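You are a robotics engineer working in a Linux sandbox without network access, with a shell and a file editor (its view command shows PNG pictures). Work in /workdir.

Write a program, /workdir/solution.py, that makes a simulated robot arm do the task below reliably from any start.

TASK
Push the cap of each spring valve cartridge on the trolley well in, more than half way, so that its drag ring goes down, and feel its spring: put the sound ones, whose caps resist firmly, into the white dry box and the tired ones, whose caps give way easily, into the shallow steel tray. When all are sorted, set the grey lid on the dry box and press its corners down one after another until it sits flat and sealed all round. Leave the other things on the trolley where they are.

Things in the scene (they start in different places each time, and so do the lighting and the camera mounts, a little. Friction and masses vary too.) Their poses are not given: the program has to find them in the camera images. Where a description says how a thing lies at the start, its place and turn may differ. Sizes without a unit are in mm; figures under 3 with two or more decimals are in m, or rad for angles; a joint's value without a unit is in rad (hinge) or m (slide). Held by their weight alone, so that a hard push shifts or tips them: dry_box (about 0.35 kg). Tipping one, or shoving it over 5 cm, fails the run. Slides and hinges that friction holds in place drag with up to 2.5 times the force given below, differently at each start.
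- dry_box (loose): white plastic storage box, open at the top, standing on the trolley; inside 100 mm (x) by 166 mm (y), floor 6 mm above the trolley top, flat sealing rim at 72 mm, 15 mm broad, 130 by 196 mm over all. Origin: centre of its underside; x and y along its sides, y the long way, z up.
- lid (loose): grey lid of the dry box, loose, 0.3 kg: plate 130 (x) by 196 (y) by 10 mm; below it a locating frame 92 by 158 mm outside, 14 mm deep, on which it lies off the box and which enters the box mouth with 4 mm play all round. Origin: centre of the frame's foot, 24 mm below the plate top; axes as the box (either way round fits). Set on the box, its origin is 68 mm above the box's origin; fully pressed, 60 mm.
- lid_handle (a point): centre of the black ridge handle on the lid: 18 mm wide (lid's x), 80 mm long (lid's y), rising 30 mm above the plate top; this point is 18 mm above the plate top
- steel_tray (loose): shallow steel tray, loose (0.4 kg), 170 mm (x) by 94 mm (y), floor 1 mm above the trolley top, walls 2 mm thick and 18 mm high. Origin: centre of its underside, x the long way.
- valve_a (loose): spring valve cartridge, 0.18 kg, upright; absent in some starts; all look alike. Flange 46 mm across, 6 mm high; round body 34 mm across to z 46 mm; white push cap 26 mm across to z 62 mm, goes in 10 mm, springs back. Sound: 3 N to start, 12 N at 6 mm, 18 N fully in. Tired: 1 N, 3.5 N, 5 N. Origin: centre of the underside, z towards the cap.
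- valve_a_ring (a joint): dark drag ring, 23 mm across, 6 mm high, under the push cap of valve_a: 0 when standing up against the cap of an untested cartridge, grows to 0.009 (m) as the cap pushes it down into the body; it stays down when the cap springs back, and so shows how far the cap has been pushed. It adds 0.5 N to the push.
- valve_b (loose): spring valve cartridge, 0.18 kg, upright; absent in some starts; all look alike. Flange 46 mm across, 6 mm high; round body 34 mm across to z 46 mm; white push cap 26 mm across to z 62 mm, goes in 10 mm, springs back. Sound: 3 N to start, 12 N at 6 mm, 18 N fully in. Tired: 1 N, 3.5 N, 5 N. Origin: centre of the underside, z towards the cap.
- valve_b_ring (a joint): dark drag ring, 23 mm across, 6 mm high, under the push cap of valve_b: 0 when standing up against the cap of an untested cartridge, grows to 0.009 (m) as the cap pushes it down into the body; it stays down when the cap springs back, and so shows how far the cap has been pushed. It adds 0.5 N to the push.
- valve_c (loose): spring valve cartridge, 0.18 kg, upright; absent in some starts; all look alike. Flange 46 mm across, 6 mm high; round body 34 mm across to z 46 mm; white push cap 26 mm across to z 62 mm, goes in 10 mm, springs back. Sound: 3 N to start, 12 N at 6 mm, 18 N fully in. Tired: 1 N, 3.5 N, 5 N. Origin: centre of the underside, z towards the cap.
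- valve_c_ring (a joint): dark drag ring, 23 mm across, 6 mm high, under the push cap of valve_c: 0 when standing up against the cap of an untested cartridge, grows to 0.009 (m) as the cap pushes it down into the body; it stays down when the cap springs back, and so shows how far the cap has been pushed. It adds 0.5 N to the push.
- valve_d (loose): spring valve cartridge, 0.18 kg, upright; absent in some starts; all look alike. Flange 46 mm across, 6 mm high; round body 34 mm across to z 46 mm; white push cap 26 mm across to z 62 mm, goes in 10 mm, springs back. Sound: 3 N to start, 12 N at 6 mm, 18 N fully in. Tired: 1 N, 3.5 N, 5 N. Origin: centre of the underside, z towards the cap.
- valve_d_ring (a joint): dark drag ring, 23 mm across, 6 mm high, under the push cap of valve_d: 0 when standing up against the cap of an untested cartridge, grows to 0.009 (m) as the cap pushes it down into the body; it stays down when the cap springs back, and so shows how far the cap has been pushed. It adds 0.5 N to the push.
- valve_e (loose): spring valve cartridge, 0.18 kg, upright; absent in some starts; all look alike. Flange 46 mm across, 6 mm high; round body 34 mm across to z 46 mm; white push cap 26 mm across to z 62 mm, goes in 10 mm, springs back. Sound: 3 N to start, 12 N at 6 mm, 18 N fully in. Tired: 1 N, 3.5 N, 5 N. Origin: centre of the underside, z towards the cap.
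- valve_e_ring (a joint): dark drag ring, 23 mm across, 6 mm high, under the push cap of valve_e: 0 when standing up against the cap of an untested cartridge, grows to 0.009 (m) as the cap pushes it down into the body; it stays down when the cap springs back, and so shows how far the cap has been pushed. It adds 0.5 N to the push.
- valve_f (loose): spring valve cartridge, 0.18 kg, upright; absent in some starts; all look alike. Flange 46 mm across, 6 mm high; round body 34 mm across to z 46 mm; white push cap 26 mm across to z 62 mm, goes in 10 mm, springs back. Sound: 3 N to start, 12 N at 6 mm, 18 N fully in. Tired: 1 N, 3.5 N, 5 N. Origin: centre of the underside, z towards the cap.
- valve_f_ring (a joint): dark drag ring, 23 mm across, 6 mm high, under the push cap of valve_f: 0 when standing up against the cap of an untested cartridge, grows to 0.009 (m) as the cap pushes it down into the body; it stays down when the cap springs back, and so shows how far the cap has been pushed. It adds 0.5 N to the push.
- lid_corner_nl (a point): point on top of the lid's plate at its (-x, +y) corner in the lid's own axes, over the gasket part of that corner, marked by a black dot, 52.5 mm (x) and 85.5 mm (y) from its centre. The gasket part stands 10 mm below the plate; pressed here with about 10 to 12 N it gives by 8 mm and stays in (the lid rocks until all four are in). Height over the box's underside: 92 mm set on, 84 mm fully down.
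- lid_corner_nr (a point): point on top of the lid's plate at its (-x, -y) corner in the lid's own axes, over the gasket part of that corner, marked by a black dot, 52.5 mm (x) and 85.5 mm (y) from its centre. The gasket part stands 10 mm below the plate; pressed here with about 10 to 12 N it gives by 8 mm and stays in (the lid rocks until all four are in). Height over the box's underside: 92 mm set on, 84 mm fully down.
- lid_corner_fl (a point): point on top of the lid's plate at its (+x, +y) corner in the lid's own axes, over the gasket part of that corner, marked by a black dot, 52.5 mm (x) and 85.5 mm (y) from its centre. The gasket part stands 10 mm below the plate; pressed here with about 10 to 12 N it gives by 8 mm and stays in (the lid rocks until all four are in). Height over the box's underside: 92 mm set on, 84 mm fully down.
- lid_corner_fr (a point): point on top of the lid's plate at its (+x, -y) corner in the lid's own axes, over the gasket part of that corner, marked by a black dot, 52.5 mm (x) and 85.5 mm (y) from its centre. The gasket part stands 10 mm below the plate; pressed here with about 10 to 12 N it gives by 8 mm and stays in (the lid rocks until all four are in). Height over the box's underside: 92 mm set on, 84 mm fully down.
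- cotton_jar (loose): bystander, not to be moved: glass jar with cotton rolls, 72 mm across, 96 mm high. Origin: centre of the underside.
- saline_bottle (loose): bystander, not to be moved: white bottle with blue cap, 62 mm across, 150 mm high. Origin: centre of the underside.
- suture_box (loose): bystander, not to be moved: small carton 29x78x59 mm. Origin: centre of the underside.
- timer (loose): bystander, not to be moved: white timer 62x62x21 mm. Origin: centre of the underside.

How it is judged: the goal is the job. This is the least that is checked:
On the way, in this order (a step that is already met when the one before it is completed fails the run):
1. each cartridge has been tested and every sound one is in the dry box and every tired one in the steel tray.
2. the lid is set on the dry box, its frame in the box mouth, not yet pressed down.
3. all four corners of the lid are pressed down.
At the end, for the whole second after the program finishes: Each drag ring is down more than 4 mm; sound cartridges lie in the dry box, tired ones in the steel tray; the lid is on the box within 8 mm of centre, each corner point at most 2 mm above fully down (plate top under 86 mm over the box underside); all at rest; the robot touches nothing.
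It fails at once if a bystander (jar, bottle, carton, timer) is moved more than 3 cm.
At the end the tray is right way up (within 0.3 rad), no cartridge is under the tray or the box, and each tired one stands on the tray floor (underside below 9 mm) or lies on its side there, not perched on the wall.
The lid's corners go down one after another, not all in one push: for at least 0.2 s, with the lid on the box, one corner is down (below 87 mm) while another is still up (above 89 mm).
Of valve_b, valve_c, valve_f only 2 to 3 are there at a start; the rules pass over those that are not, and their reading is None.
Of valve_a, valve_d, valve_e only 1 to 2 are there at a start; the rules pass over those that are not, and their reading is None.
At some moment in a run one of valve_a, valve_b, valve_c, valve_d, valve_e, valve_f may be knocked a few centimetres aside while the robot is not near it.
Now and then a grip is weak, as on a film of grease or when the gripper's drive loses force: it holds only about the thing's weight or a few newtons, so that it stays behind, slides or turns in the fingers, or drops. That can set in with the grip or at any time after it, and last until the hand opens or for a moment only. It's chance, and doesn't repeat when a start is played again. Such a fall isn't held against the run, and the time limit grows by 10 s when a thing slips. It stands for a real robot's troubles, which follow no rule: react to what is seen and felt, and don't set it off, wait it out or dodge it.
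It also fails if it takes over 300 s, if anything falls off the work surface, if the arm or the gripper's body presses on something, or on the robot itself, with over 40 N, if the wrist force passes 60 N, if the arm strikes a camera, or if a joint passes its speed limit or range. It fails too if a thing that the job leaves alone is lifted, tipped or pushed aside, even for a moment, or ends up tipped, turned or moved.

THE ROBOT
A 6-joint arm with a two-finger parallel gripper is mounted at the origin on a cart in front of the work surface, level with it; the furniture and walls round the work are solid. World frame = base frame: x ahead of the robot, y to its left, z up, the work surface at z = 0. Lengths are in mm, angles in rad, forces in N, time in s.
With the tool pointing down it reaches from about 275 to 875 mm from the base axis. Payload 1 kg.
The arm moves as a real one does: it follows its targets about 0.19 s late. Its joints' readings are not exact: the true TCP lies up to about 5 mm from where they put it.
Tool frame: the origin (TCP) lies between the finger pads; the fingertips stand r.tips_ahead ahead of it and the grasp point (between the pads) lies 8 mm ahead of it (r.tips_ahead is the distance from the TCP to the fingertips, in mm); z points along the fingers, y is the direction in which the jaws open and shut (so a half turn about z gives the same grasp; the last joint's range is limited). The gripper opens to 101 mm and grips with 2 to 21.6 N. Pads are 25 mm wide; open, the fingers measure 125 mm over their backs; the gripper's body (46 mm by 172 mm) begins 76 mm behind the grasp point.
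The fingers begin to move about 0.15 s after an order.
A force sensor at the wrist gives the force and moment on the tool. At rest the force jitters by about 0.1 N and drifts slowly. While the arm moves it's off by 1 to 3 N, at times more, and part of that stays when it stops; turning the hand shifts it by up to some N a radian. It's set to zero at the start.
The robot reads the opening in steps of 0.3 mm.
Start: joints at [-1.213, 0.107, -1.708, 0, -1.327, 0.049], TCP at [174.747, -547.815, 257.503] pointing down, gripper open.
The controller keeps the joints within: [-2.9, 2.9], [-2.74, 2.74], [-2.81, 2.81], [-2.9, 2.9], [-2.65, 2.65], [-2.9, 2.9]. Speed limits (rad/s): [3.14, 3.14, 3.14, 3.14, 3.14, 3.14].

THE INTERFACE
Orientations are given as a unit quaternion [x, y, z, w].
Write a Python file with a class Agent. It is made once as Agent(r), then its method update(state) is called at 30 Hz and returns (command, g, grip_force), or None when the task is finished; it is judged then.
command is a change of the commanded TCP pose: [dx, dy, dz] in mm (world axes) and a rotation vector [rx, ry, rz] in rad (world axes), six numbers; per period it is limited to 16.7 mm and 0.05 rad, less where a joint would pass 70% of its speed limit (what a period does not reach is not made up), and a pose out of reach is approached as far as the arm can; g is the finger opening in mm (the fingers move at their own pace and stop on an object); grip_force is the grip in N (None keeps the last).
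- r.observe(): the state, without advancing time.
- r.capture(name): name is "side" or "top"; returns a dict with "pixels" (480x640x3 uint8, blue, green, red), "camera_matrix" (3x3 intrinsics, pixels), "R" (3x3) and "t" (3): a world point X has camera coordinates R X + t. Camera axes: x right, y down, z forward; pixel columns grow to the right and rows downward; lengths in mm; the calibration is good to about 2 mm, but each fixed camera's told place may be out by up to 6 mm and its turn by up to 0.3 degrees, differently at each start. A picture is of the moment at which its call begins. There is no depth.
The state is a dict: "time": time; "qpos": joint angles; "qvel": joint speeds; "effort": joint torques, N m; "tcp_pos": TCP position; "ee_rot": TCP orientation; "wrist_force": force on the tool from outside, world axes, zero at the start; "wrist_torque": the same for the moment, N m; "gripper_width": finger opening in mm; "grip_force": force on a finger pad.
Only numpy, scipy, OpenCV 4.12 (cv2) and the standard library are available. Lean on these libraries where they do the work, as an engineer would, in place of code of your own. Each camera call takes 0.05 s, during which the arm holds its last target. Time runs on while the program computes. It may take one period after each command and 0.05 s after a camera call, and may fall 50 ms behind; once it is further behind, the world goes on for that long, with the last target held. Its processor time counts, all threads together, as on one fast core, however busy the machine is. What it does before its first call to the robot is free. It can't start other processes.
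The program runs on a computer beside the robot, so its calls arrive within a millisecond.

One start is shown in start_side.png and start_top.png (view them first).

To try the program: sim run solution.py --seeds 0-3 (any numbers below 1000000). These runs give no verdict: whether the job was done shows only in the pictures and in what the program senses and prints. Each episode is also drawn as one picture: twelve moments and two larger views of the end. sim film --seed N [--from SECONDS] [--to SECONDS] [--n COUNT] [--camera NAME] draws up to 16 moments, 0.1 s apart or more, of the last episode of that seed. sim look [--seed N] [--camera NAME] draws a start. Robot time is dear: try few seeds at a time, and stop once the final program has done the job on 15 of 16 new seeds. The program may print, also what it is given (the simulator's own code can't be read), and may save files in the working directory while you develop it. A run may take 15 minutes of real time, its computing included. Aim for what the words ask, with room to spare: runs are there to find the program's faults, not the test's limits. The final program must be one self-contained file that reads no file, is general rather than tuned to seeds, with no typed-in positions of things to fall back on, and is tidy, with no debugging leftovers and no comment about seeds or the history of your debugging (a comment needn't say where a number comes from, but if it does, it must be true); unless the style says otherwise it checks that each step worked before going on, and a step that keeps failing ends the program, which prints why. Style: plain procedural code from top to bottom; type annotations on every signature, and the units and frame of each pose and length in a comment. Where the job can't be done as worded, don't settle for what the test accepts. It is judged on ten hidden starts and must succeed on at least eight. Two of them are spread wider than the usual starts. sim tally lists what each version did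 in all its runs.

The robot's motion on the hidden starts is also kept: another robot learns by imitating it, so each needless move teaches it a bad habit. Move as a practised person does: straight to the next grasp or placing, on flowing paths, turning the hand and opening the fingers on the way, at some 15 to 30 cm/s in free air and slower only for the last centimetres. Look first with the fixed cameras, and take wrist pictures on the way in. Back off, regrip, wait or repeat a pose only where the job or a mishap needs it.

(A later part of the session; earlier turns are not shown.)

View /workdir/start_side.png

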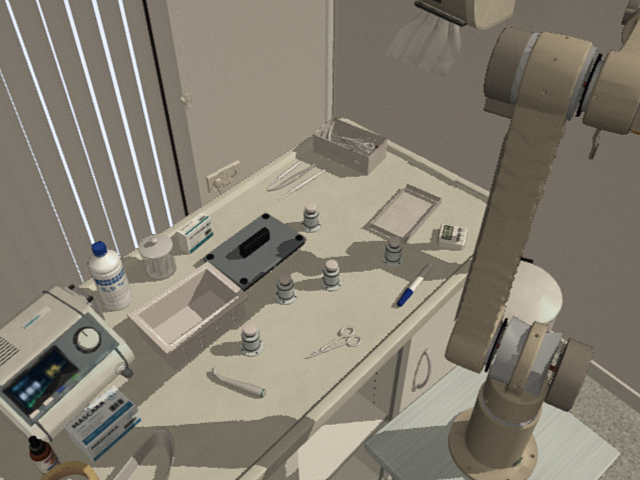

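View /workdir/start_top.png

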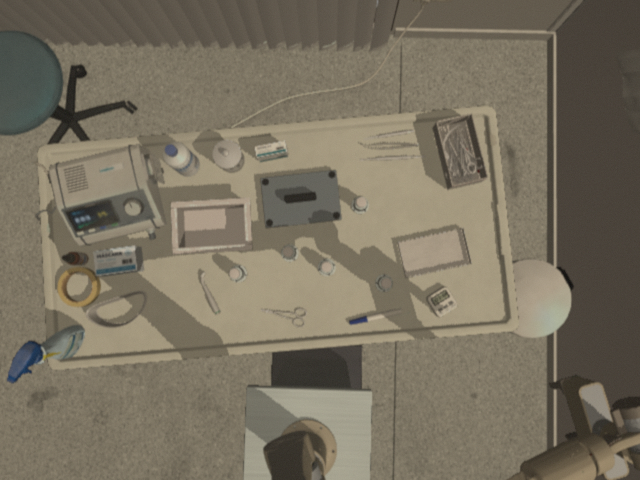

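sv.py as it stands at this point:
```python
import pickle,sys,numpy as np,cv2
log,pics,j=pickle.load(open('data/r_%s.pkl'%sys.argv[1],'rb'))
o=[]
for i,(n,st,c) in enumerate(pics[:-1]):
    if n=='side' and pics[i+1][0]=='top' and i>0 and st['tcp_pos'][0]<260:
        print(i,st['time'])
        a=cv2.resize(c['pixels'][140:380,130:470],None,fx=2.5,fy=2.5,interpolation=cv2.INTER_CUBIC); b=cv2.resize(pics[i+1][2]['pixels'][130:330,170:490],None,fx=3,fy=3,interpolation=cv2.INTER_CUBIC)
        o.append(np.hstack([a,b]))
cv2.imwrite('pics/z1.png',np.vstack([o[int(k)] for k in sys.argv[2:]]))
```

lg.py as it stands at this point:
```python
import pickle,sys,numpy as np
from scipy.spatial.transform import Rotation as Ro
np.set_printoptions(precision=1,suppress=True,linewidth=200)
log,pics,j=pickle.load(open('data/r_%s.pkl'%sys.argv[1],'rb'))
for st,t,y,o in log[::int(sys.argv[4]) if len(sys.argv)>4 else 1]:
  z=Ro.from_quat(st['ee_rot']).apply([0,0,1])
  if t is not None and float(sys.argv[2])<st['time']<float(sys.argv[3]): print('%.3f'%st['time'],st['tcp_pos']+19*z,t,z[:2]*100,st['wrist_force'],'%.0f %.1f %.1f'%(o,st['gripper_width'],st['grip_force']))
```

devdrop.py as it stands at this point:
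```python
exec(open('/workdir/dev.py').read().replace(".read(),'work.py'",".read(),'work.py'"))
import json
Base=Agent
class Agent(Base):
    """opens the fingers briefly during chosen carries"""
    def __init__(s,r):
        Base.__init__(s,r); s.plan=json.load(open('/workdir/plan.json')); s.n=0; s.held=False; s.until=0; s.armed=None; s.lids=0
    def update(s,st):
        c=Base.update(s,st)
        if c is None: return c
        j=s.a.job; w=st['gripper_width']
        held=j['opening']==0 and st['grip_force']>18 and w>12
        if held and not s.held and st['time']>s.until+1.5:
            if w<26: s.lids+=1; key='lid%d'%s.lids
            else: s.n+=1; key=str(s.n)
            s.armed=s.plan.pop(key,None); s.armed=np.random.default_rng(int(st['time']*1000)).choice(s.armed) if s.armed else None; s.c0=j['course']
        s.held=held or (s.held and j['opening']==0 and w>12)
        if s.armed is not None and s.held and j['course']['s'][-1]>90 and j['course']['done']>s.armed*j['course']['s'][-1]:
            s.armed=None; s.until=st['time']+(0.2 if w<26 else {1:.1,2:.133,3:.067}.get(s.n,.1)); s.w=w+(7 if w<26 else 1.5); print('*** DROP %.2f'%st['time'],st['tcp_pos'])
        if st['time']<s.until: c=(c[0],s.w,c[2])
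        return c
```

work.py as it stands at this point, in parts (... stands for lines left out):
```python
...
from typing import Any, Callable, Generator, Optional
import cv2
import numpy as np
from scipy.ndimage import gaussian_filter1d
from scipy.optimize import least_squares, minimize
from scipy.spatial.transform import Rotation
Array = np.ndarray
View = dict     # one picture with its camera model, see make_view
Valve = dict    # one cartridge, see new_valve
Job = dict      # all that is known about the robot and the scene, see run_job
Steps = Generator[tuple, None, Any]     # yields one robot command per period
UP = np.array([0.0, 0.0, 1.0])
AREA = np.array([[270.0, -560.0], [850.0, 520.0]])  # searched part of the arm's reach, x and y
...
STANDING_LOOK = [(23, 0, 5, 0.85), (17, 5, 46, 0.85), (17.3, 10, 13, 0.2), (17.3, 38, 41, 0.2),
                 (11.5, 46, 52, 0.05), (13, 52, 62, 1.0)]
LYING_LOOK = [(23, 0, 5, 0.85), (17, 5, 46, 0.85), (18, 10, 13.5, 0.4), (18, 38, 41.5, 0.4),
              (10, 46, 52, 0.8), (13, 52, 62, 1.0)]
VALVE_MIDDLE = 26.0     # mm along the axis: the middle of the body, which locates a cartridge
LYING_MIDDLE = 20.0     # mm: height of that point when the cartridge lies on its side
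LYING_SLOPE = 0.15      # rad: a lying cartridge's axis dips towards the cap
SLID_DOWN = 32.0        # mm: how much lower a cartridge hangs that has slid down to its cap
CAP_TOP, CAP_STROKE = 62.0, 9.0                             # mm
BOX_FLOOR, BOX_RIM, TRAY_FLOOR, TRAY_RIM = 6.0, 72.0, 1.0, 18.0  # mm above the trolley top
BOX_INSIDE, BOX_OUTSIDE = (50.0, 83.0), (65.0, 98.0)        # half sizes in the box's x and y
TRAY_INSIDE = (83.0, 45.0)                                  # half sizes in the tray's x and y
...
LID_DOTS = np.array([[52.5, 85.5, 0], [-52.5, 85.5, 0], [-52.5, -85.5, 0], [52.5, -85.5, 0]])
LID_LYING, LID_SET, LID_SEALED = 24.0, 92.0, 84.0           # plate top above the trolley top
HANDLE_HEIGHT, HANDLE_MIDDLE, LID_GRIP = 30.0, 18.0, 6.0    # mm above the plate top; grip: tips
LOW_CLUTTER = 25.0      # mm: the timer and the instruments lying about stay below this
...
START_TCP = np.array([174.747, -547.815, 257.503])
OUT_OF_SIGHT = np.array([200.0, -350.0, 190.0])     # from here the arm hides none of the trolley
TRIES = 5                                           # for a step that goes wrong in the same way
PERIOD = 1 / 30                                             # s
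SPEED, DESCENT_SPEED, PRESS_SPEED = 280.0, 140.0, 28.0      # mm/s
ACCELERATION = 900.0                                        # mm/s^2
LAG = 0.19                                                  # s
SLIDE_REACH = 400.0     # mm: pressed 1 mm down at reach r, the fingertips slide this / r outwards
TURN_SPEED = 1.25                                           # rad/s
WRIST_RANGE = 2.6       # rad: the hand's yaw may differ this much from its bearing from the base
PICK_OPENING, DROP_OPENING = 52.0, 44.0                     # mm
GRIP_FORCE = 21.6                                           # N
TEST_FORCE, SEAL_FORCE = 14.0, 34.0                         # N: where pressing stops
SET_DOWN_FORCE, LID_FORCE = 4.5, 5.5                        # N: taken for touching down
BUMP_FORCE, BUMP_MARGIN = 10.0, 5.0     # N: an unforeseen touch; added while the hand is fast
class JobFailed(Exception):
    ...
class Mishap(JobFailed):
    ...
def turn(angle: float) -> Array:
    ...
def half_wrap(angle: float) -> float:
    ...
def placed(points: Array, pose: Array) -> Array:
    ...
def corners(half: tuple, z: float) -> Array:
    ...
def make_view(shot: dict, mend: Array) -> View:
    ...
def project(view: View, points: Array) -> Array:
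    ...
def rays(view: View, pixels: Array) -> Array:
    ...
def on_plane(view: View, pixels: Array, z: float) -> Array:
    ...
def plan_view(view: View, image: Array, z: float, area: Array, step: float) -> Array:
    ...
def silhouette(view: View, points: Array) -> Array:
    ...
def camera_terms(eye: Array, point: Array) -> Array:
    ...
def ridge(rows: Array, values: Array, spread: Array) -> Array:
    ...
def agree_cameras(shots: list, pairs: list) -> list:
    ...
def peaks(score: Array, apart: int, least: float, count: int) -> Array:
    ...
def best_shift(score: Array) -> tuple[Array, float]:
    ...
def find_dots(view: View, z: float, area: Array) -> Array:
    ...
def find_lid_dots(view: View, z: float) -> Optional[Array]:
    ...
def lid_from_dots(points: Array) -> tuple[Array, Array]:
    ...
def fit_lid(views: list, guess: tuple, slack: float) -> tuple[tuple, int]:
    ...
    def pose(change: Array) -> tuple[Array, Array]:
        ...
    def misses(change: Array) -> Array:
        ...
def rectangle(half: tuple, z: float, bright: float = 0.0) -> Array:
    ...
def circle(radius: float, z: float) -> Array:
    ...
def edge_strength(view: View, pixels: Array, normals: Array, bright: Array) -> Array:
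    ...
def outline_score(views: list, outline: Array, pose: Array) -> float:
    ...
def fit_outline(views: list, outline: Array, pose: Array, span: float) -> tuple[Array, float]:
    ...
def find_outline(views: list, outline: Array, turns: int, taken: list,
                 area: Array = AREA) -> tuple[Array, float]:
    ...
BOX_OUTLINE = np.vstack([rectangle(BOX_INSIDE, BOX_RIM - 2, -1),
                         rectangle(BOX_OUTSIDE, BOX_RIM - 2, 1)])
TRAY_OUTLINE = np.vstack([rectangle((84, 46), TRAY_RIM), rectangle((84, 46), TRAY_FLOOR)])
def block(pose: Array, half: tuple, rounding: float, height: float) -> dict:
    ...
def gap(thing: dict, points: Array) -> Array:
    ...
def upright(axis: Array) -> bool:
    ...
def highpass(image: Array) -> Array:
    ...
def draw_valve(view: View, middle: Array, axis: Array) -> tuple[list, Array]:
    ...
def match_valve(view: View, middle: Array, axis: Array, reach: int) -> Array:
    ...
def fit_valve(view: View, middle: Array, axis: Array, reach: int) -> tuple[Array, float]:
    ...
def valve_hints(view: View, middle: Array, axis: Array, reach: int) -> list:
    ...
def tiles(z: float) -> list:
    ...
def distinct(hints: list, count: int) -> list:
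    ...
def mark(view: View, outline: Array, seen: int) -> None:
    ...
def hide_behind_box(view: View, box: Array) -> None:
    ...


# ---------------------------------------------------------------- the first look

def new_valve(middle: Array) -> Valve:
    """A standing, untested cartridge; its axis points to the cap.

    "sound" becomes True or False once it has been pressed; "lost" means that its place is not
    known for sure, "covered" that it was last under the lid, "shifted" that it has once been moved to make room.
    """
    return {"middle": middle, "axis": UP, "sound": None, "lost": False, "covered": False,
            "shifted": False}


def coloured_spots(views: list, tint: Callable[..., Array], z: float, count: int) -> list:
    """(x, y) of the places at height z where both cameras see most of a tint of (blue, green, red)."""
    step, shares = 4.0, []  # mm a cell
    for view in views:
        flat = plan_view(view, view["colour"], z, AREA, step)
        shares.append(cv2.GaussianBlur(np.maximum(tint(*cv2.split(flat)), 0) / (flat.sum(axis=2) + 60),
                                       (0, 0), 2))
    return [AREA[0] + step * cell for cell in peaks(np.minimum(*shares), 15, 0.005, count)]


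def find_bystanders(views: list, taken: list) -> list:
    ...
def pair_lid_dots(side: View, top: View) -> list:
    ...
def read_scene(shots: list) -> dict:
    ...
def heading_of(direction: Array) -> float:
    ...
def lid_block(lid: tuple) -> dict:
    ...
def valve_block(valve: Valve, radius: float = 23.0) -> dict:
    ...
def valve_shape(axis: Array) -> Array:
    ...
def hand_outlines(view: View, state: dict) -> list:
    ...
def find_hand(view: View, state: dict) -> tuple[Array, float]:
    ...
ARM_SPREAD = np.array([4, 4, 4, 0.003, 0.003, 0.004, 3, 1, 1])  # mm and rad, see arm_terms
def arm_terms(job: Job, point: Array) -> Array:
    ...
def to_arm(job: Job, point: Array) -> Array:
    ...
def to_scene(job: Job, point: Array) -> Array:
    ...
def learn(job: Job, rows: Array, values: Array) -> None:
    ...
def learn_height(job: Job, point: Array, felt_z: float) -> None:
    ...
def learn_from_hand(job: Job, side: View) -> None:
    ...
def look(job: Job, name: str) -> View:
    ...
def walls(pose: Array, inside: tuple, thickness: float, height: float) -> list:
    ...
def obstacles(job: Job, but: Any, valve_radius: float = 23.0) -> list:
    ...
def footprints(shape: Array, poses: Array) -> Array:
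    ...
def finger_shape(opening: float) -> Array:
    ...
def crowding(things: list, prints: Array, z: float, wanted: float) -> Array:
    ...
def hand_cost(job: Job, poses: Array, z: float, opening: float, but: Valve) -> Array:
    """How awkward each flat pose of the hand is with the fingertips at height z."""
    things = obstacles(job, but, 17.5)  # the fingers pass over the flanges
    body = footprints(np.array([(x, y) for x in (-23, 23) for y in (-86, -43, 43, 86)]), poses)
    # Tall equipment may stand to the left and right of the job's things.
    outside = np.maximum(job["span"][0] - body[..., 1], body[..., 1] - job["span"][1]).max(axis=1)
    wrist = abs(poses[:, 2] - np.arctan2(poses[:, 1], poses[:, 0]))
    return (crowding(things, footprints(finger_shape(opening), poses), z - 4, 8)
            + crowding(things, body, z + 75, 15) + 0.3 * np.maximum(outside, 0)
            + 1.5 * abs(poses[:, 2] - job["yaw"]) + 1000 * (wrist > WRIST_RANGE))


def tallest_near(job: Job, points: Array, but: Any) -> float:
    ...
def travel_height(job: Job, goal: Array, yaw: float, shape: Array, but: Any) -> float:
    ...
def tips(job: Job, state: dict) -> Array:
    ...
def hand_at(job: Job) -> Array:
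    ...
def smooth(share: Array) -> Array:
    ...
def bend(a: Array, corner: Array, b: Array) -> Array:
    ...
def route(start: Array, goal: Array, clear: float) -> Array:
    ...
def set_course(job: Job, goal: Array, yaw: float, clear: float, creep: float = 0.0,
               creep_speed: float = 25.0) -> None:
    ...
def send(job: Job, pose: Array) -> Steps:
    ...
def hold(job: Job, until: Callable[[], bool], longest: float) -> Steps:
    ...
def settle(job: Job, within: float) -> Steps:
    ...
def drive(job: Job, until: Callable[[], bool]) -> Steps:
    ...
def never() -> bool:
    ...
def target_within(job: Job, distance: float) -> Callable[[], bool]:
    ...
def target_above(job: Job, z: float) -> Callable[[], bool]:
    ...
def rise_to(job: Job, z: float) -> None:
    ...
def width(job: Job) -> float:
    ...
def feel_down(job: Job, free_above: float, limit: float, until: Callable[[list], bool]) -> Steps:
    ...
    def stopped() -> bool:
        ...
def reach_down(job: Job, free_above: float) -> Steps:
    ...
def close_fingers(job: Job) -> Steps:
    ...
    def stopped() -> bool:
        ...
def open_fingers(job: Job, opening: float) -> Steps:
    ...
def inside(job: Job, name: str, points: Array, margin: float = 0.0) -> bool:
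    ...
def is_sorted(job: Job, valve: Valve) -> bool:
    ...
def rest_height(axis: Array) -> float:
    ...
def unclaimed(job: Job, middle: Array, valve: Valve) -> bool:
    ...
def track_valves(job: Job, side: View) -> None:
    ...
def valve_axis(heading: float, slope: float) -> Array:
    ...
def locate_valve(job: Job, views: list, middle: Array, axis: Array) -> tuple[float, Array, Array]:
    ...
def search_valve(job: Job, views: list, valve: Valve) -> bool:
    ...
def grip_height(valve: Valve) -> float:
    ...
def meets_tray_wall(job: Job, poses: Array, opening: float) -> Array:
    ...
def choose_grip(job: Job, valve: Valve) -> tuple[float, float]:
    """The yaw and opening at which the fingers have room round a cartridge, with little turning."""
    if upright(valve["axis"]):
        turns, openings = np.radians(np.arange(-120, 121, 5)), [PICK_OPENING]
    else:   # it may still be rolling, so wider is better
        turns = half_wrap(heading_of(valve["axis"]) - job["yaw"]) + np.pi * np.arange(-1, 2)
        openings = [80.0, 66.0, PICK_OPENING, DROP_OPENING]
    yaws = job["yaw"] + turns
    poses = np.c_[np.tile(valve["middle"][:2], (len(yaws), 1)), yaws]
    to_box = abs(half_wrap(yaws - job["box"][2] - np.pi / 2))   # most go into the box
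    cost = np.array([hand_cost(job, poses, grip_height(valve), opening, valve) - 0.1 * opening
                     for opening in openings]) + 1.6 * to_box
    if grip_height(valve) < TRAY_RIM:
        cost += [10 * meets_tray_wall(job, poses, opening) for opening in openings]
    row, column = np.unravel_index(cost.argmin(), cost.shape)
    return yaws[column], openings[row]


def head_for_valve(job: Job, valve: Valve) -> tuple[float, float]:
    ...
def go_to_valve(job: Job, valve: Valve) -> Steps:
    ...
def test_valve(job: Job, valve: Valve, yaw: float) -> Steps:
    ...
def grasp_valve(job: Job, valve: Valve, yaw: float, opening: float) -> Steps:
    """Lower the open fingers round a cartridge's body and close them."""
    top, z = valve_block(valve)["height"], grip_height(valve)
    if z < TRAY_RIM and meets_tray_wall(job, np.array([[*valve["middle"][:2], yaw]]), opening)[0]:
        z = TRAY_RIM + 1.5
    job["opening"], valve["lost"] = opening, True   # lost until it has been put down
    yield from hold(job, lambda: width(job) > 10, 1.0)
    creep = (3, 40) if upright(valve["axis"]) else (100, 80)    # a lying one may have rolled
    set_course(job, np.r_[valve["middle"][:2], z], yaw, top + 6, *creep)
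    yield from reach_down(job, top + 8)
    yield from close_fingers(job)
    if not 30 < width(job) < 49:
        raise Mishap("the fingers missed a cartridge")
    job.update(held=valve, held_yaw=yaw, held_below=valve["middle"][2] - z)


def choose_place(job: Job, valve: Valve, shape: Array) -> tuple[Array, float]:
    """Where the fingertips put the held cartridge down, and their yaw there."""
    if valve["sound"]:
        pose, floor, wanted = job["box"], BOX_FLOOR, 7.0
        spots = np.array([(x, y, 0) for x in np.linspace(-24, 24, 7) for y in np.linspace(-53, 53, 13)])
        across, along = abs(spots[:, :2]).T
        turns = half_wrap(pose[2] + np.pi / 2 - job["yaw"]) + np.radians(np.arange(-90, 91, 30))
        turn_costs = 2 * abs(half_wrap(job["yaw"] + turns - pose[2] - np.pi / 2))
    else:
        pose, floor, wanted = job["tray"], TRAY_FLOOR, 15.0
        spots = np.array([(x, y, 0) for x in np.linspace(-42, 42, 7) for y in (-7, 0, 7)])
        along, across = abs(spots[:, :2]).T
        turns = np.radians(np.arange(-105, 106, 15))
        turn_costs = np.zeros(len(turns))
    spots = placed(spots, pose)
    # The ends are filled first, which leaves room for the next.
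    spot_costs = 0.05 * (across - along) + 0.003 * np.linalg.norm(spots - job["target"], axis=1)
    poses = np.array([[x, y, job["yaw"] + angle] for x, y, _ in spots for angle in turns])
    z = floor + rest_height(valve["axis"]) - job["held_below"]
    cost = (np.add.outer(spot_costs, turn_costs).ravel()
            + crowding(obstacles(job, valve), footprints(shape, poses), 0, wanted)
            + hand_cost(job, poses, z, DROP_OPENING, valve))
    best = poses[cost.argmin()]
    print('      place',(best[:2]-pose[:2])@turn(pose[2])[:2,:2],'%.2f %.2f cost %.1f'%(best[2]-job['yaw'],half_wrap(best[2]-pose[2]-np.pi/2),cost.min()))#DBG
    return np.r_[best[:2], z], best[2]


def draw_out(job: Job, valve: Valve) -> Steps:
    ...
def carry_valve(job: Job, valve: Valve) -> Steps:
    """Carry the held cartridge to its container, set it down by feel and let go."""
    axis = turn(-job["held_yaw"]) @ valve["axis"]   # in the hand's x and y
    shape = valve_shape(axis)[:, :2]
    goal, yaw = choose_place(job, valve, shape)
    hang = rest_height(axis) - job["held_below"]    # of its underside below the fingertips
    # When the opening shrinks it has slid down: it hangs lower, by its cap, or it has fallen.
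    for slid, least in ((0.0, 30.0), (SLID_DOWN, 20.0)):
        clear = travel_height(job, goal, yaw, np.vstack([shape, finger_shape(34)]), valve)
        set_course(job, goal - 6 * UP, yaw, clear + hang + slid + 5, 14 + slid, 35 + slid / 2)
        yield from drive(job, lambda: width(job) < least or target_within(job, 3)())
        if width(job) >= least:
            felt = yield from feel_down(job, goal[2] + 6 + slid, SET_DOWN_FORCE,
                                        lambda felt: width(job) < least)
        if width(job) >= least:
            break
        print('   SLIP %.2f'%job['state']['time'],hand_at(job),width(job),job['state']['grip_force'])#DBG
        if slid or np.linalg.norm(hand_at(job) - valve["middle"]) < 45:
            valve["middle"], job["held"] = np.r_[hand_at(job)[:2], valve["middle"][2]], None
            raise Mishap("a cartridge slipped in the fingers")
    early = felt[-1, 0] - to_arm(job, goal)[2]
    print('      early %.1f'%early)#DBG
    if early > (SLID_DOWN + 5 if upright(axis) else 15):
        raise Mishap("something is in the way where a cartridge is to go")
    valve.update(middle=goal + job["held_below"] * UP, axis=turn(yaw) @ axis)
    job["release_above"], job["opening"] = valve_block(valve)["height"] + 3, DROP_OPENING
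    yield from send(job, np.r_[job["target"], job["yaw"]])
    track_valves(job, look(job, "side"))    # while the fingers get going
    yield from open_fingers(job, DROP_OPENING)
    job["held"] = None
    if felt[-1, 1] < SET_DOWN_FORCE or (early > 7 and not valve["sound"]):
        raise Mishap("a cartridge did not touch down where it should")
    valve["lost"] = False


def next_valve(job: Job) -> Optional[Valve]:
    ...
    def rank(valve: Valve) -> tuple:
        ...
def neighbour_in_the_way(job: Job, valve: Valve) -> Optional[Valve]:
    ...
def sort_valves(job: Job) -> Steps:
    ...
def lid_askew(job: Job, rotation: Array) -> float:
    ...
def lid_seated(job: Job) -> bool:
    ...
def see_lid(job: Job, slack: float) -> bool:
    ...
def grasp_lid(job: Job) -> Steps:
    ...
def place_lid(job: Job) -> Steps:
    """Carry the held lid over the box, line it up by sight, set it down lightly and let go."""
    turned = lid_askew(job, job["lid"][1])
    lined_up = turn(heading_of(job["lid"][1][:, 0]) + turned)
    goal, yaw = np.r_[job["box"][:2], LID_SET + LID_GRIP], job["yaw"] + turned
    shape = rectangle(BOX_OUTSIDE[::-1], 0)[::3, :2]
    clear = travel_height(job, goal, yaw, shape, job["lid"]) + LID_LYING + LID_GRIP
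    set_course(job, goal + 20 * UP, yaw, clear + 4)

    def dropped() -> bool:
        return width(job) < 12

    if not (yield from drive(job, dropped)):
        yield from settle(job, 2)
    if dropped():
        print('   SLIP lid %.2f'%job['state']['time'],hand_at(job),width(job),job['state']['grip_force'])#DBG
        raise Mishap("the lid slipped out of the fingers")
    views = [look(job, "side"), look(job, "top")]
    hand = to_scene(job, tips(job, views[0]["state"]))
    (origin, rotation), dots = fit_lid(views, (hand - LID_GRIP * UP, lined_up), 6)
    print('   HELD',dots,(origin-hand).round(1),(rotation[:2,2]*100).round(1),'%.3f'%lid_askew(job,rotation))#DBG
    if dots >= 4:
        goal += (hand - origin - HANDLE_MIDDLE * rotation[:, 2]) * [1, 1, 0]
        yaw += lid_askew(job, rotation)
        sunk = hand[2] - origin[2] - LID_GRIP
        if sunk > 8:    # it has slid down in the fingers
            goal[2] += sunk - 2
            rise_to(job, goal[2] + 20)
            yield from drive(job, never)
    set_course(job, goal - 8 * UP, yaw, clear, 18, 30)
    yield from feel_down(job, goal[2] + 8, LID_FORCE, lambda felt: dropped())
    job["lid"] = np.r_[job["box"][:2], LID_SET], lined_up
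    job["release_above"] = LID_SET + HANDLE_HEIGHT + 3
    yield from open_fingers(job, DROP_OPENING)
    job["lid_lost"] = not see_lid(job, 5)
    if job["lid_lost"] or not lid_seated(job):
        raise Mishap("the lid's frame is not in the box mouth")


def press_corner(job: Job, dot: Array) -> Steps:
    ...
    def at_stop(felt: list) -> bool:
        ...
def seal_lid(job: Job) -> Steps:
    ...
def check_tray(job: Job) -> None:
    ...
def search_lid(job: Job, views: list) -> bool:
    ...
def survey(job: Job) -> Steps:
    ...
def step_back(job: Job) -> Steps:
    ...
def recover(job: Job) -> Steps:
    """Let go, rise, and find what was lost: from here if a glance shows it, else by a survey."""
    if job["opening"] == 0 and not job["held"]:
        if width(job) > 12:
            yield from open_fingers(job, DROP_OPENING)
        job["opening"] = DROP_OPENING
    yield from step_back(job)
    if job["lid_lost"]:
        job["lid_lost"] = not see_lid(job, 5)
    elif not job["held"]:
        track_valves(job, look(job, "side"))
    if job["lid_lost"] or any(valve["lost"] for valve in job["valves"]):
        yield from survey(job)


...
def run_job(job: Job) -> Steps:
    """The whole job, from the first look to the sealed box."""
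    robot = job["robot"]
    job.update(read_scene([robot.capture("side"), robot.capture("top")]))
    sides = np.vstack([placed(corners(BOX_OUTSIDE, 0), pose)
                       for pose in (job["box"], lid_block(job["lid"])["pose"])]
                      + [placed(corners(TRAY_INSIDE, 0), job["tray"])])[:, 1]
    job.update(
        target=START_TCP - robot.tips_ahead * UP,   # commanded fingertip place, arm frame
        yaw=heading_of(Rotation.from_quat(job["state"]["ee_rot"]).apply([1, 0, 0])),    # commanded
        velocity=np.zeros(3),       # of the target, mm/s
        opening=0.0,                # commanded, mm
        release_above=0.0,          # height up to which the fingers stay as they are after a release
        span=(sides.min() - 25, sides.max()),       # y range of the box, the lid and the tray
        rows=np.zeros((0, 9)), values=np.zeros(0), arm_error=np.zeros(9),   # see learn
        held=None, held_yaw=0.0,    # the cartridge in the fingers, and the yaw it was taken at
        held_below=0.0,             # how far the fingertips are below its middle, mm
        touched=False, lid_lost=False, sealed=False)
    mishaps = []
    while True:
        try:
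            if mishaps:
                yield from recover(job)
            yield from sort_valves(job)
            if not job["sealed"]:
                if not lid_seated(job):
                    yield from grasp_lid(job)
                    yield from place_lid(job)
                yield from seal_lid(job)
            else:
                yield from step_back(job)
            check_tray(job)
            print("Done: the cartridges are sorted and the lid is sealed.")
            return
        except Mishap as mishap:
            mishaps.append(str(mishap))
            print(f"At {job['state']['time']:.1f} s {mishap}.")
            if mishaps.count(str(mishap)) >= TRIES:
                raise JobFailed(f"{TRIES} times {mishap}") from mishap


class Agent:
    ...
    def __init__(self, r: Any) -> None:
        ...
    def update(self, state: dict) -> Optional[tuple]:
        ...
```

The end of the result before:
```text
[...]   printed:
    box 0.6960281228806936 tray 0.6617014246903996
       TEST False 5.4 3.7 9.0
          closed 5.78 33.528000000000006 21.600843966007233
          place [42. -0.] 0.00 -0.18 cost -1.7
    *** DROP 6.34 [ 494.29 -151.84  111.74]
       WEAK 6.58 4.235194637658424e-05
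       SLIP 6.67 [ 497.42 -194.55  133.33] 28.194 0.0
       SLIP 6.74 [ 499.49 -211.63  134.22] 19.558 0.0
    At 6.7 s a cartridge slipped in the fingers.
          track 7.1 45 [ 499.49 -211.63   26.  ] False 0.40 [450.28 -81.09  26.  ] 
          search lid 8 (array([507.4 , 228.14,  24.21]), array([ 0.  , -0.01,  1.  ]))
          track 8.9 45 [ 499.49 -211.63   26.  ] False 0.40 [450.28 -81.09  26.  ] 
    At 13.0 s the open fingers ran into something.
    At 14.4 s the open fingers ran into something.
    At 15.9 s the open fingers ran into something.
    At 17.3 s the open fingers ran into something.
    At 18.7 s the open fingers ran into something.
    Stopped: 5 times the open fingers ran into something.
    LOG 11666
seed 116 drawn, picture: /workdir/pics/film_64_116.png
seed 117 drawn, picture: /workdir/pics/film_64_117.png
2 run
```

```bash
cd /workdir && sed -n '/seed 117: ran/,$p' out.txt; python3 sv.py 11666 0; python3 lg.py 11666 12.4 13.1
```

View /workdir/pics/z1.png

```text
seed 117: ran (20.02 s, 2.38 s of it while the program computed)
  peaks (forces smoothed over 0.04 s; joint_speed as a share of its limit): {'wrist_N': 30.48, 'joint_speed': 0.57}
  printed:
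    box 0.6960281228806936 tray 0.6617014246903996
          hand [1.3 3.1] 0.67 [ 456. -190.  121.]
          learn 2.96 [ 5.7 -2.8] surprise [ 5.7 -2.8]
          felt 4.24 64.3:2.1 62.4:3.5 59.5:4.3 57.4:5.7 55.7:6.4 55.5:14.1 | slide [ 0.5 -0.5]
       TEST False 5.4 3.7 9.0
          learn 4.31 [2.5] surprise [1.4]
          felt 5.38 68.0:0.0 69.0:-0.4 68.2:-0.1 61.8:1.0 47.8:-1.5 35.2:-1.3 | slide [-1.4 -0. ]
          closed 5.78 33.528000000000006 21.600843966007233
          place [42. -0.] 0.00 -0.18 cost -1.7
    *** DROP 6.34 [ 494.29 -151.84  111.74]
       WEAK 6.58 4.235194637658424e-05
       SLIP 6.67 [ 497.42 -194.55  133.33] 28.194 0.0
       SLIP 6.74 [ 499.49 -211.63  134.22] 19.558 0.0
    At 6.7 s a cartridge slipped in the fingers.
          track 7.1 45 [ 499.49 -211.63   26.  ] False 0.40 [450.28 -81.09  26.  ] 
          search lid 8 (array([507.4 , 228.14,  24.21]), array([ 0.  , -0.01,  1.  ]))
          moved? box [0.09 0.14 0.  ] 0.702118017524781 0.7022462290805331
          moved? tray [-1.09 -1.61 -0.  ] 0.5858110237107661 0.583586293500201
          track 8.9 45 [ 499.49 -211.63   26.  ] False 0.40 [450.28 -81.09  26.  ] 
          recheck [491.47  39.14  26.  ] [490.6  37.9  26. ] 0.6726439297199249
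          recheck [ 499.49 -211.63   26.  ] [ 510.82 -211.58   26.  ] -1.3418631713342748
          recheck [423.54 -56.6   26.  ] [423.79 -56.13  26.  ] 0.7187463343143463
          recheck [410.42 121.53  26.  ] [410.54 121.92  26.  ] 0.7444521486759186
          cand 0.6432034451285161 [ 506.11 -124.36   20.  ] [ 0.44  0.88 -0.15]
          cand 0.14447690585626355 [257.24 -40.81  20.  ] [ 0.83  0.   -0.56]
          cand 0.04538284573785134 [261.81 -17.38  20.  ] [ 0.99  0.08 -0.15]
          cand 0.5151162892580032 [ 613.02 -463.55   59.27] [-0.99 -0.07 -0.15]
          cand 0.40866315364837646 [ 746.56 -346.26   27.53] [ 0.24 -0.96 -0.15]
          cand 0.2774579408935999 [ 552.73 -482.01   20.  ] [-0.99  0.   -0.15]
          cand 0.42381751071724544 [ 815.68 -441.71   58.84] [-1.   -0.07  0.  ]
          cand 0.35871095955371857 [749.99  87.7   40.01] [0. 0. 1.]
          cand 0.3848279694720021 [655.71 471.85  20.  ] [ 0.96  0.23 -0.15]
          hand [1.5 2.9] 0.68 [ 469. -159.  127.]
          learn 12.07 [ 5.5 -2.2] surprise [-0.   0.5]
          felt 12.89 74.7:7.9 | slide [ 2.6 -0.8]
    At 13.0 s the open fingers ran into something.
          hand [1.6 2.8] 0.64 [ 510. -123.  108.]
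          learn 13.49 [ 5.6 -1.9] surprise [-0.   0.4]
          felt 14.32 74.8:6.4 | slide [ 2.5 -0.4]
    At 14.4 s the open fingers ran into something.
          hand [1.7 2.7] 0.64 [ 511. -123.  108.]
          learn 14.93 [ 5.6 -1.6] surprise [0.  0.5]
          felt 15.76 74.8:7.3 | slide [ 2.5 -0.6]
    At 15.9 s the open fingers ran into something.
          hand [1.8 2.7] 0.64 [ 511. -123.  108.]
          learn 16.36 [ 5.7 -1.6] surprise [0.1 0.3]
          felt 17.19 74.8:6.9 | slide [ 2.5 -0.6]
    At 17.3 s the open fingers ran into something.
          hand [1.8 2.6] 0.64 [ 511. -122.  108.]
          learn 17.79 [ 5.5 -1.4] surprise [-0.1  0.5]
          felt 18.62 74.8:7.0 | slide [ 2.5 -0.5]
    At 18.7 s the open fingers ran into something.
    Stopped: 5 times the open fingers ran into something.
    LOG 11666
seed 116 drawn, picture: /workdir/pics/film_64_116.png
seed 117 drawn, picture: /workdir/pics/film_64_117.png
2 run
4 8.925
12.425 [ 506.4 -125.4   97.6] [ 509.4 -122.5   86.3] [-0.4  0.1] [-4.7 -1.   0.5] 80 80.0 0.0
12.458 [ 507.1 -124.6   94.7] [ 509.4 -122.5   85.3] [-0.4  0.1] [-4.6 -1.9 -0.7] 80 80.0 0.0
12.492 [ 507.7 -124.    92. ] [ 509.4 -122.5   83.3] [-0.4  0.1] [-3.9 -1.8 -0.4] 80 80.0 0.0
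12.525 [ 507.9 -123.5   89.9] [ 509.4 -122.5   80.6] [-0.4  0.1] [-4.  -1.8  0.2] 80 80.0 0.0
12.558 [ 508.  -123.1   88.5] [ 509.4 -122.4   78. ] [-0.4  0.1] [-4.4 -1.9  0.3] 80 80.0 0.0
12.592 [ 508.4 -123.    87.4] [ 509.4 -122.4   75.3] [-0.3  0.1] [-4.9 -1.7  0.5] 80 80.0 0.0
12.625 [ 509.2 -123.1   86.5] [ 509.4 -122.4   72.6] [-0.1  0. ] [-4.7 -1.7  1. ] 80 80.0 0.0
12.658 [ 510.  -123.2   85.4] [ 509.4 -122.4   70. ] [ 0.1 -0. ] [-4.7 -2.2  0.6] 80 80.0 0.0
12.692 [ 510.5 -123.2   83.9] [ 509.4 -122.4   67.3] [ 0.2 -0.1] [-4.3 -1.8  0.7] 80 80.0 0.0
12.725 [ 510.6 -123.1   81.8] [ 509.4 -122.4   64.6] [ 0.3 -0.1] [-4.6 -1.8  0.4] 80 80.0 0.0
12.758 [ 510.4 -123.1   79.3] [ 509.4 -122.4   62. ] [ 0.2 -0.1] [-4.4 -1.7  0.4] 80 80.0 0.0
12.792 [ 510.  -122.9   76.5] [ 509.4 -122.4   59.3] [ 0.1 -0. ] [-5.1 -2.   0.3] 80 80.0 0.0
12.825 [ 509.9 -123.    75.1] [ 509.4 -122.4   56.6] [-0.  -0.1] [-7.1 -2.2  2. ] 80 80.0 0.1
12.858 [ 511.9 -123.2   74.7] [ 509.4 -122.4   54. ] [ 0.5 -0.2] [-7.7  1.  13.4] 80 80.0 7.9
12.892 [ 512.  -123.2   74.8] [ 509.4 -122.4   60.9] [ 0.3 -0.2] [-10.4   1.1  15.9] 80 80.0 8.1
12.925 [ 512.  -123.2   74.7] [ 509.4 -122.4   67.9] [ 0.2 -0.2] [-13.4   1.7  21.5] 80 80.0 10.8
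12.958 [ 512.1 -123.2   74.7] [ 509.4 -122.4   74.8] [ 0.1 -0.2] [-16.1   2.8  26.9] 80 80.0 13.3
12.992 [ 512.1 -123.2   74.7] [ 509.4 -122.4   75.8] [-0.  -0.2] [-17.4   3.3  29.8] 80 79.8 14.6
13.025 [ 512.1 -123.2   74.7] [ 509.4 -122.4   77.8] [ 0.  -0.2] [-16.7   2.9  27.7] 80 79.8 13.7
13.058 [ 512.1 -123.2   74.7] [ 509.4 -122.4   80.8] [ 0.2 -0.2] [-14.2   1.7  21.8] 80 79.8 10.8
13.092 [ 512.  -123.2   74.7] [ 509.4 -122.4   84.8] [ 0.3 -0.2] [-11.2   0.6  15.1] 80 80.0 7.5
```

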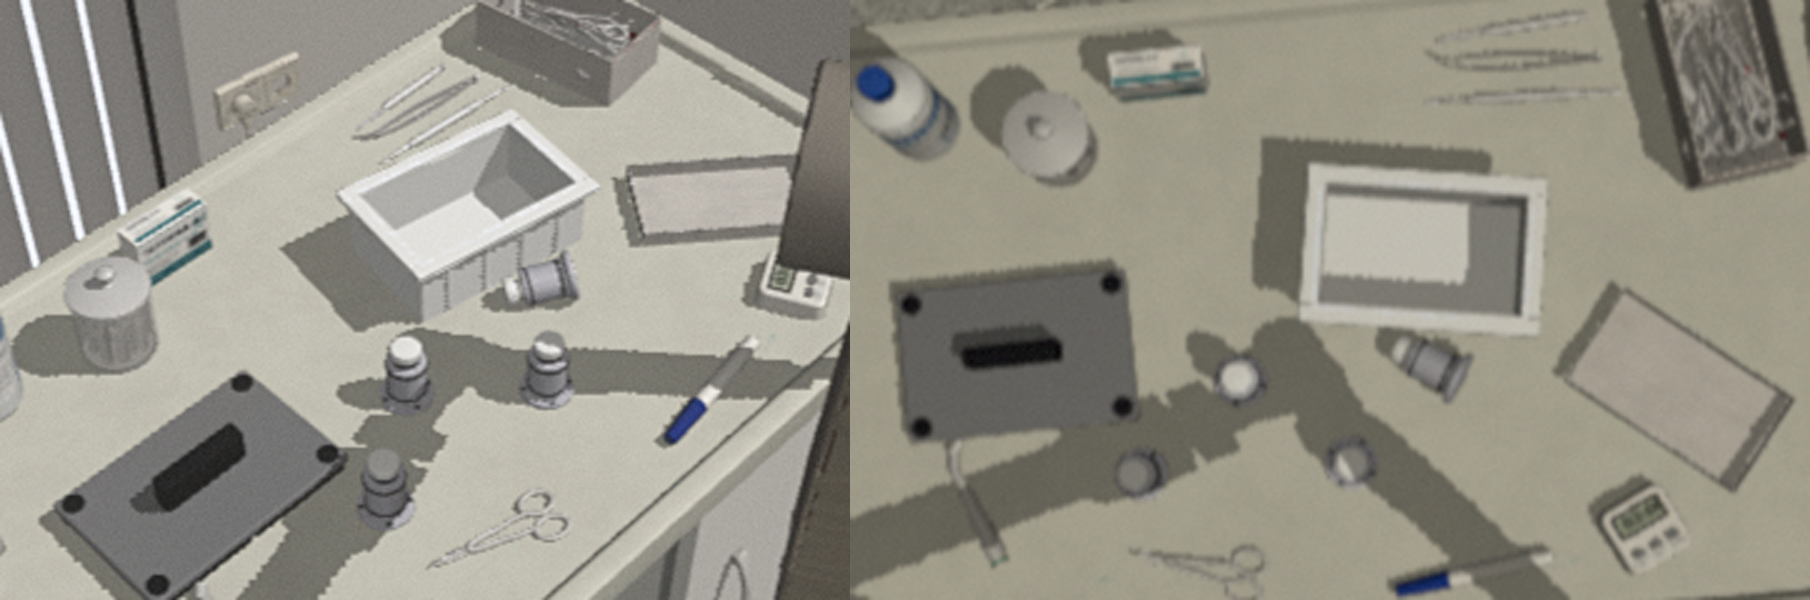

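```bash
cd /workdir && cat > e.py <<'EOF'
exec(open('ed.py').read())
span('''    if upright(valve["axis"]):
        turns, openings =''','''    row, column = np.unravel''','''    lying = not upright(valve["axis"])
    aligned = half_wrap(heading_of(valve["axis"]) - job["yaw"]) if lying else 0.0
    yaws = job["yaw"] + aligned + np.radians(np.arange(-180, 181, 5))
    poses = np.c_[np.tile(valve["middle"][:2], (len(yaws), 1)), yaws]
    openings = [86.0, 66.0, PICK_OPENING, DROP_OPENING] if lying else [PICK_OPENING]
    cost = np.array([hand_cost(job, poses, grip_height(valve), opening, valve)
                     for opening in openings])
    cost += 1.6 * abs(half_wrap(yaws - job["box"][2] - np.pi / 2))  # most go into the box
    for failed in valve["failed_yaws"]:
        cost += 8 * (abs(half_wrap(yaws - failed)) < 0.3)
    if lying:   # best across its body, else by its ends; it may still roll, so wider is better
        askew = abs(half_wrap(yaws - heading_of(valve["axis"])))
        cost += 6 * askew + 12 * np.sin(2 * askew)
        cost += [1000 * (opening < 42 + 43 * np.sin(askew)) - 0.1 * opening
                 + 10 * meets_tray_wall(job, poses, opening) for opening in openings]
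''')
rep('''    things = obstacles(job, but, 17.5)  # the fingers pass over the flanges
''','''    things = obstacles(job, but, 17.5)  # the fingers pass over the flanges
    if not inside(job, "box", poses[0]):
        things.append(block(job["box"], BOX_OUTSIDE, 0, BOX_RIM))
''')
rep('''    yield from hold(job, lambda: width(job) > 10, 1.0)
''','''    valve["failed_yaws"].append(yaw)                # likewise until it is held
    yield from hold(job, lambda: width(job) > 10, 1.0)
''')
rep('''    if not 30 < width(job) < 49:
        raise Mishap("the fingers missed a cartridge")
''','''    if not 30 < width(job) < (49 if upright(valve["axis"]) else 66):
        raise Mishap("the fingers missed a cartridge")
    valve["failed_yaws"].clear()
    by_ends = width(job) >= 49
    if not upright(valve["axis"]):  # the pads have squared it up
        squared = yaw + by_ends * np.pi / 2
        valve["axis"] = turn(half_wrap(squared - heading_of(valve["axis"]))) @ valve["axis"]
''')
rep('''held_below=valve["middle"][2] - z)''','''held_below=valve["middle"][2] - z,
               drop_opening=CAP_TOP + 10 if by_ends else DROP_OPENING)''')
rep('hand_cost(job, poses, z, DROP_OPENING, valve))','hand_cost(job, poses, z, job["drop_opening"], valve))')
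rep('''np.vstack([shape, finger_shape(34)])''','''np.vstack([shape, finger_shape(width(job))])''')
rep('''valve_block(valve)["height"] + 3, DROP_OPENING
''','''valve_block(valve)["height"] + 3, job["drop_opening"]
''')
rep('''get going
    yield from open_fingers(job, DROP_OPENING)''','''get going
    yield from open_fingers(job, job["drop_opening"])''')
rep('''        if width(job) > 12:
            yield from open_fingers(job, DROP_OPENING)
        job["opening"] = DROP_OPENING
''','''        job["opening"] = max(DROP_OPENING, width(job) + 12)
        if width(job) > 12:
            yield from open_fingers(job, job["opening"])
''')
rep('''below its middle, mm
''','''below its middle, mm
        drop_opening=DROP_OPENING,  # the opening that lets it go, mm
''')
span('''    "sound" becomes''','''def coloured_spots''','''    "sound" becomes True or False once it has been pressed. "lost" means that its place is not
    known for sure, "covered" that it was last under the lid, "shifted" that it has once been
    moved to make room. "failed_yaws" are those at which the hand has failed to grip it.
    """
    return {"middle": middle, "axis": UP, "sound": None, "lost": False, "covered": False,
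            "shifted": False, "failed_yaws": []}


''')
save()
EOF
python3 e.py; grep -n -A32 '^def choose_grip' work.py;  grep -n -A14 '^def new_valve' work.py; echo '{"1":[0.3]}' > plan.json
sim run devdrop.py --seeds 117 2>&1 | grep -v '^ *v ' > out.txt; grep -v -e felt -e ' hand \[' -e learn -e recheck -e moved out.txt
```

```text
1079:def choose_grip(job: Job, valve: Valve) -> tuple[float, float]:
1080-    """The yaw and opening at which the fingers have room round a cartridge, with little turning."""
1081-    lying = not upright(valve["axis"])
1082-    aligned = half_wrap(heading_of(valve["axis"]) - job["yaw"]) if lying else 0.0
1083-    yaws = job["yaw"] + aligned + np.radians(np.arange(-180, 181, 5))
1084-    poses = np.c_[np.tile(valve["middle"][:2], (len(yaws), 1)), yaws]
1085-    openings = [86.0, 66.0, PICK_OPENING, DROP_OPENING] if lying else [PICK_OPENING]
1086-    cost = np.array([hand_cost(job, poses, grip_height(valve), opening, valve)
1087-                     for opening in openings])
1088-    cost += 1.6 * abs(half_wrap(yaws - job["box"][2] - np.pi / 2))  # most go into the box
1089-    for failed in valve["failed_yaws"]:
1090-        cost += 8 * (abs(half_wrap(yaws - failed)) < 0.3)
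1091-    if lying:   # best across its body, else by its ends; it may still roll, so wider is better
1092-        askew = abs(half_wrap(yaws - heading_of(valve["axis"])))
1093-        cost += 6 * askew + 12 * np.sin(2 * askew)
1094-        cost += [1000 * (opening < 42 + 43 * np.sin(askew)) - 0.1 * opening
1095-                 + 10 * meets_tray_wall(job, poses, opening) for opening in openings]
1096-    row, column = np.unravel_index(cost.argmin(), cost.shape)
1097-    return yaws[column], openings[row]
1098-
1099-
1100-def head_for_valve(job: Job, valve: Valve) -> tuple[float, float]:
1101-    """Plan the way to just above a cartridge; return the yaw and the opening for gripping it."""
1102-    over = np.r_[valve["middle"][:2], valve_block(valve)["height"] + 14]
1103-    yaw, opening = choose_grip(job, valve)
1104-    clear = travel_height(job, over, yaw, finger_shape(opening), None)
1105-    if valve["sound"] is not None:  # the open fingers line up above whatever stands close by
1106-        fingers = footprints(finger_shape(opening), np.array([[*over[:2], yaw]]))
1107-        over[2] = max(over[2], tallest_near(job, fingers, None) + 12)
1108-    set_course(job, over, yaw, max(clear, over[2] + 10))
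1109-    return yaw, opening
1110-
1111-
456:def new_valve(middle: Array) -> Valve:
457-    """A standing, untested cartridge; its axis points to the cap.
458-
459-    "sound" becomes True or False once it has been pressed. "lost" means that its place is not
460-    known for sure, "covered" that it was last under the lid, "shifted" that it has once been
461-    moved to make room. "failed_yaws" are those at which the hand has failed to grip it.
462-    """
463-    return {"middle": middle, "axis": UP, "sound": None, "lost": False, "covered": False,
464-            "shifted": False, "failed_yaws": []}
465-
466-
467-def coloured_spots(views: list, tint: Callable[..., Array], z: float, count: int) -> list:
468-    """(x, y) of the places at height z where both cameras see most of a tint of (blue, green, red)."""
469-    step, shares = 4.0, []  # mm a cell
470-    for view in views:
seed 117: ran (34.2 s, 3.7 s of it while the program computed)
  peaks (forces smoothed over 0.04 s; joint_speed as a share of its limit): {'wrist_N': 16.44, 'joint_speed': 0.67}
  printed:
    box 0.6960281228806936 tray 0.6617014246903996
       TEST False 5.2 3.9 9.0
          closed 5.71 33.528000000000006 21.601525247097015
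          place [42. -0.] 0.00 -0.18 cost -1.7
    *** DROP 6.28 [ 494.28 -151.92  111.74]
       WEAK 6.51 2.5581434783816803e-05
       SLIP 6.61 [ 497.43 -194.68  133.33] 28.194 0.0
       SLIP 6.67 [ 499.48 -211.76  134.22] 19.558 0.0
    At 6.7 s a cartridge slipped in the fingers.
          track 7.0 45 [ 499.48 -211.76   26.  ] False 0.41 [450.27 -81.21  26.  ] 
          search lid 8 (array([507.43, 228.14,  24.16]), array([ 0., -0.,  1.]))
          track 8.9 45 [ 499.48 -211.76   26.  ] False 0.40 [450.27 -81.21  26.  ] 
          cand 0.4275268018245697 [ 506.44 -121.6    47.26] [0. 0. 1.]
          cand 0.2505331196358439 [ 295.84 -305.92   36.62] [ 0.98  0.   -0.22]
          cand 0.08623196776881853 [264.83 -41.36  20.  ] [ 0.99  0.   -0.15]
          cand 0.47890983328596 [ 635.67 -462.46   59.25] [-0.99 -0.07 -0.15]
          cand 0.26435467515991096 [ 553.16 -482.04   20.  ] [-0.99  0.   -0.15]
          cand 0.1835965258972601 [ 321.67 -445.98   38.68] [0.9  0.   0.43]
          cand 0.4836841970682144 [ 809.47 -442.86   58.32] [-0.99 -0.07 -0.15]
          cand 0.35947927832603455 [749.93  87.69  40.05] [0. 0. 1.]
          cand 0.4010725339006086 [567.17 387.76  36.01] [ 0.24 -0.97  0.  ]
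    At 8.9 s a cartridge is not in sight.
          track 10.7 45 [ 499.48 -211.76   26.  ] False 0.41 [450.27 -81.21  26.  ] 
          search lid 8 (array([507.43, 228.16,  24.15]), array([ 0., -0.,  1.]))
          track 10.9 45 [ 499.48 -211.76   26.  ] False 0.40 [450.27 -81.21  26.  ] 
          cand 0.265055545529484 [ 507.16 -122.42   33.64] [0. 0. 1.]
          cand 0.3977113962927645 [ 300.31 -354.17   35.51] [ 0.96  0.   -0.3 ]
          cand 0.1437999070947366 [257.15 -40.49  20.  ] [ 0.83  0.   -0.56]
          cand 0.520551398396492 [ 613.42 -463.55   59.22] [-0.99 -0.07 -0.15]
          cand 0.35536621763529824 [ 689.87 -125.47   37.3 ] [0. 0. 1.]
          cand 0.20251154899597168 [ 552.79 -473.44   61.22] [-0.94  0.29 -0.15]
          cand 0.4948020279407501 [ 809.33 -442.57   58.46] [-0.98 -0.15 -0.15]
          cand 0.36028310656547546 [749.97  87.69  40.11] [0. 0. 1.]
          cand 0.35374994575977325 [655.27 472.02  20.  ] [ 0.98  0.16 -0.15]
          track 14.1 45 [ 613.42 -463.55   59.22] False 0.48 [ 637.14 -459.43   59.22] 
          closed 16.07 0.508 0.0
    At 16.1 s the fingers missed a cartridge.
          track 16.7 45 [ 613.42 -463.55   59.22] False 0.56 [ 711.18 -644.4    59.22] MOVED
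          track 17.6 45 [ 710.83 -644.37   59.22] False 0.65 [ 832.46 -805.5    59.22] MOVED
          closed 20.73 0.508 0.0
    At 20.7 s the fingers missed a cartridge.
          track 21.8 45 [ 834.65 -804.     59.22] False 0.57 [ 883.19 -877.33   59.22] MOVED
          closed 24.97 0.508 0.0
    At 25.0 s the fingers missed a cartridge.
          track 26.0 45 [ 878.27 -872.4    59.22] False 0.66 [ 788.65 -816.96   59.22] MOVED
          track 26.8 45 [ 787.53 -816.34   59.22] False 0.56 [ 796.69 -839.07   59.22] MOVED
          closed 28.87 0.508 0.0
    At 28.9 s the fingers missed a cartridge.
          track 30.0 45 [ 795.39 -839.34   59.22] False 0.59 [ 683.58 -845.91   59.22] MOVED
          track 30.6 45 [ 688.77 -849.14   59.22] False 0.64 [ 703.08 -931.     59.22] MOVED
          closed 32.90 0.508 0.0
    At 32.9 s the fingers missed a cartridge.
    Stopped: 5 times the fingers missed a cartridge.
    LOG 11666
seed 117 drawn, picture: /workdir/pics/film_65_117.png
1 run
```

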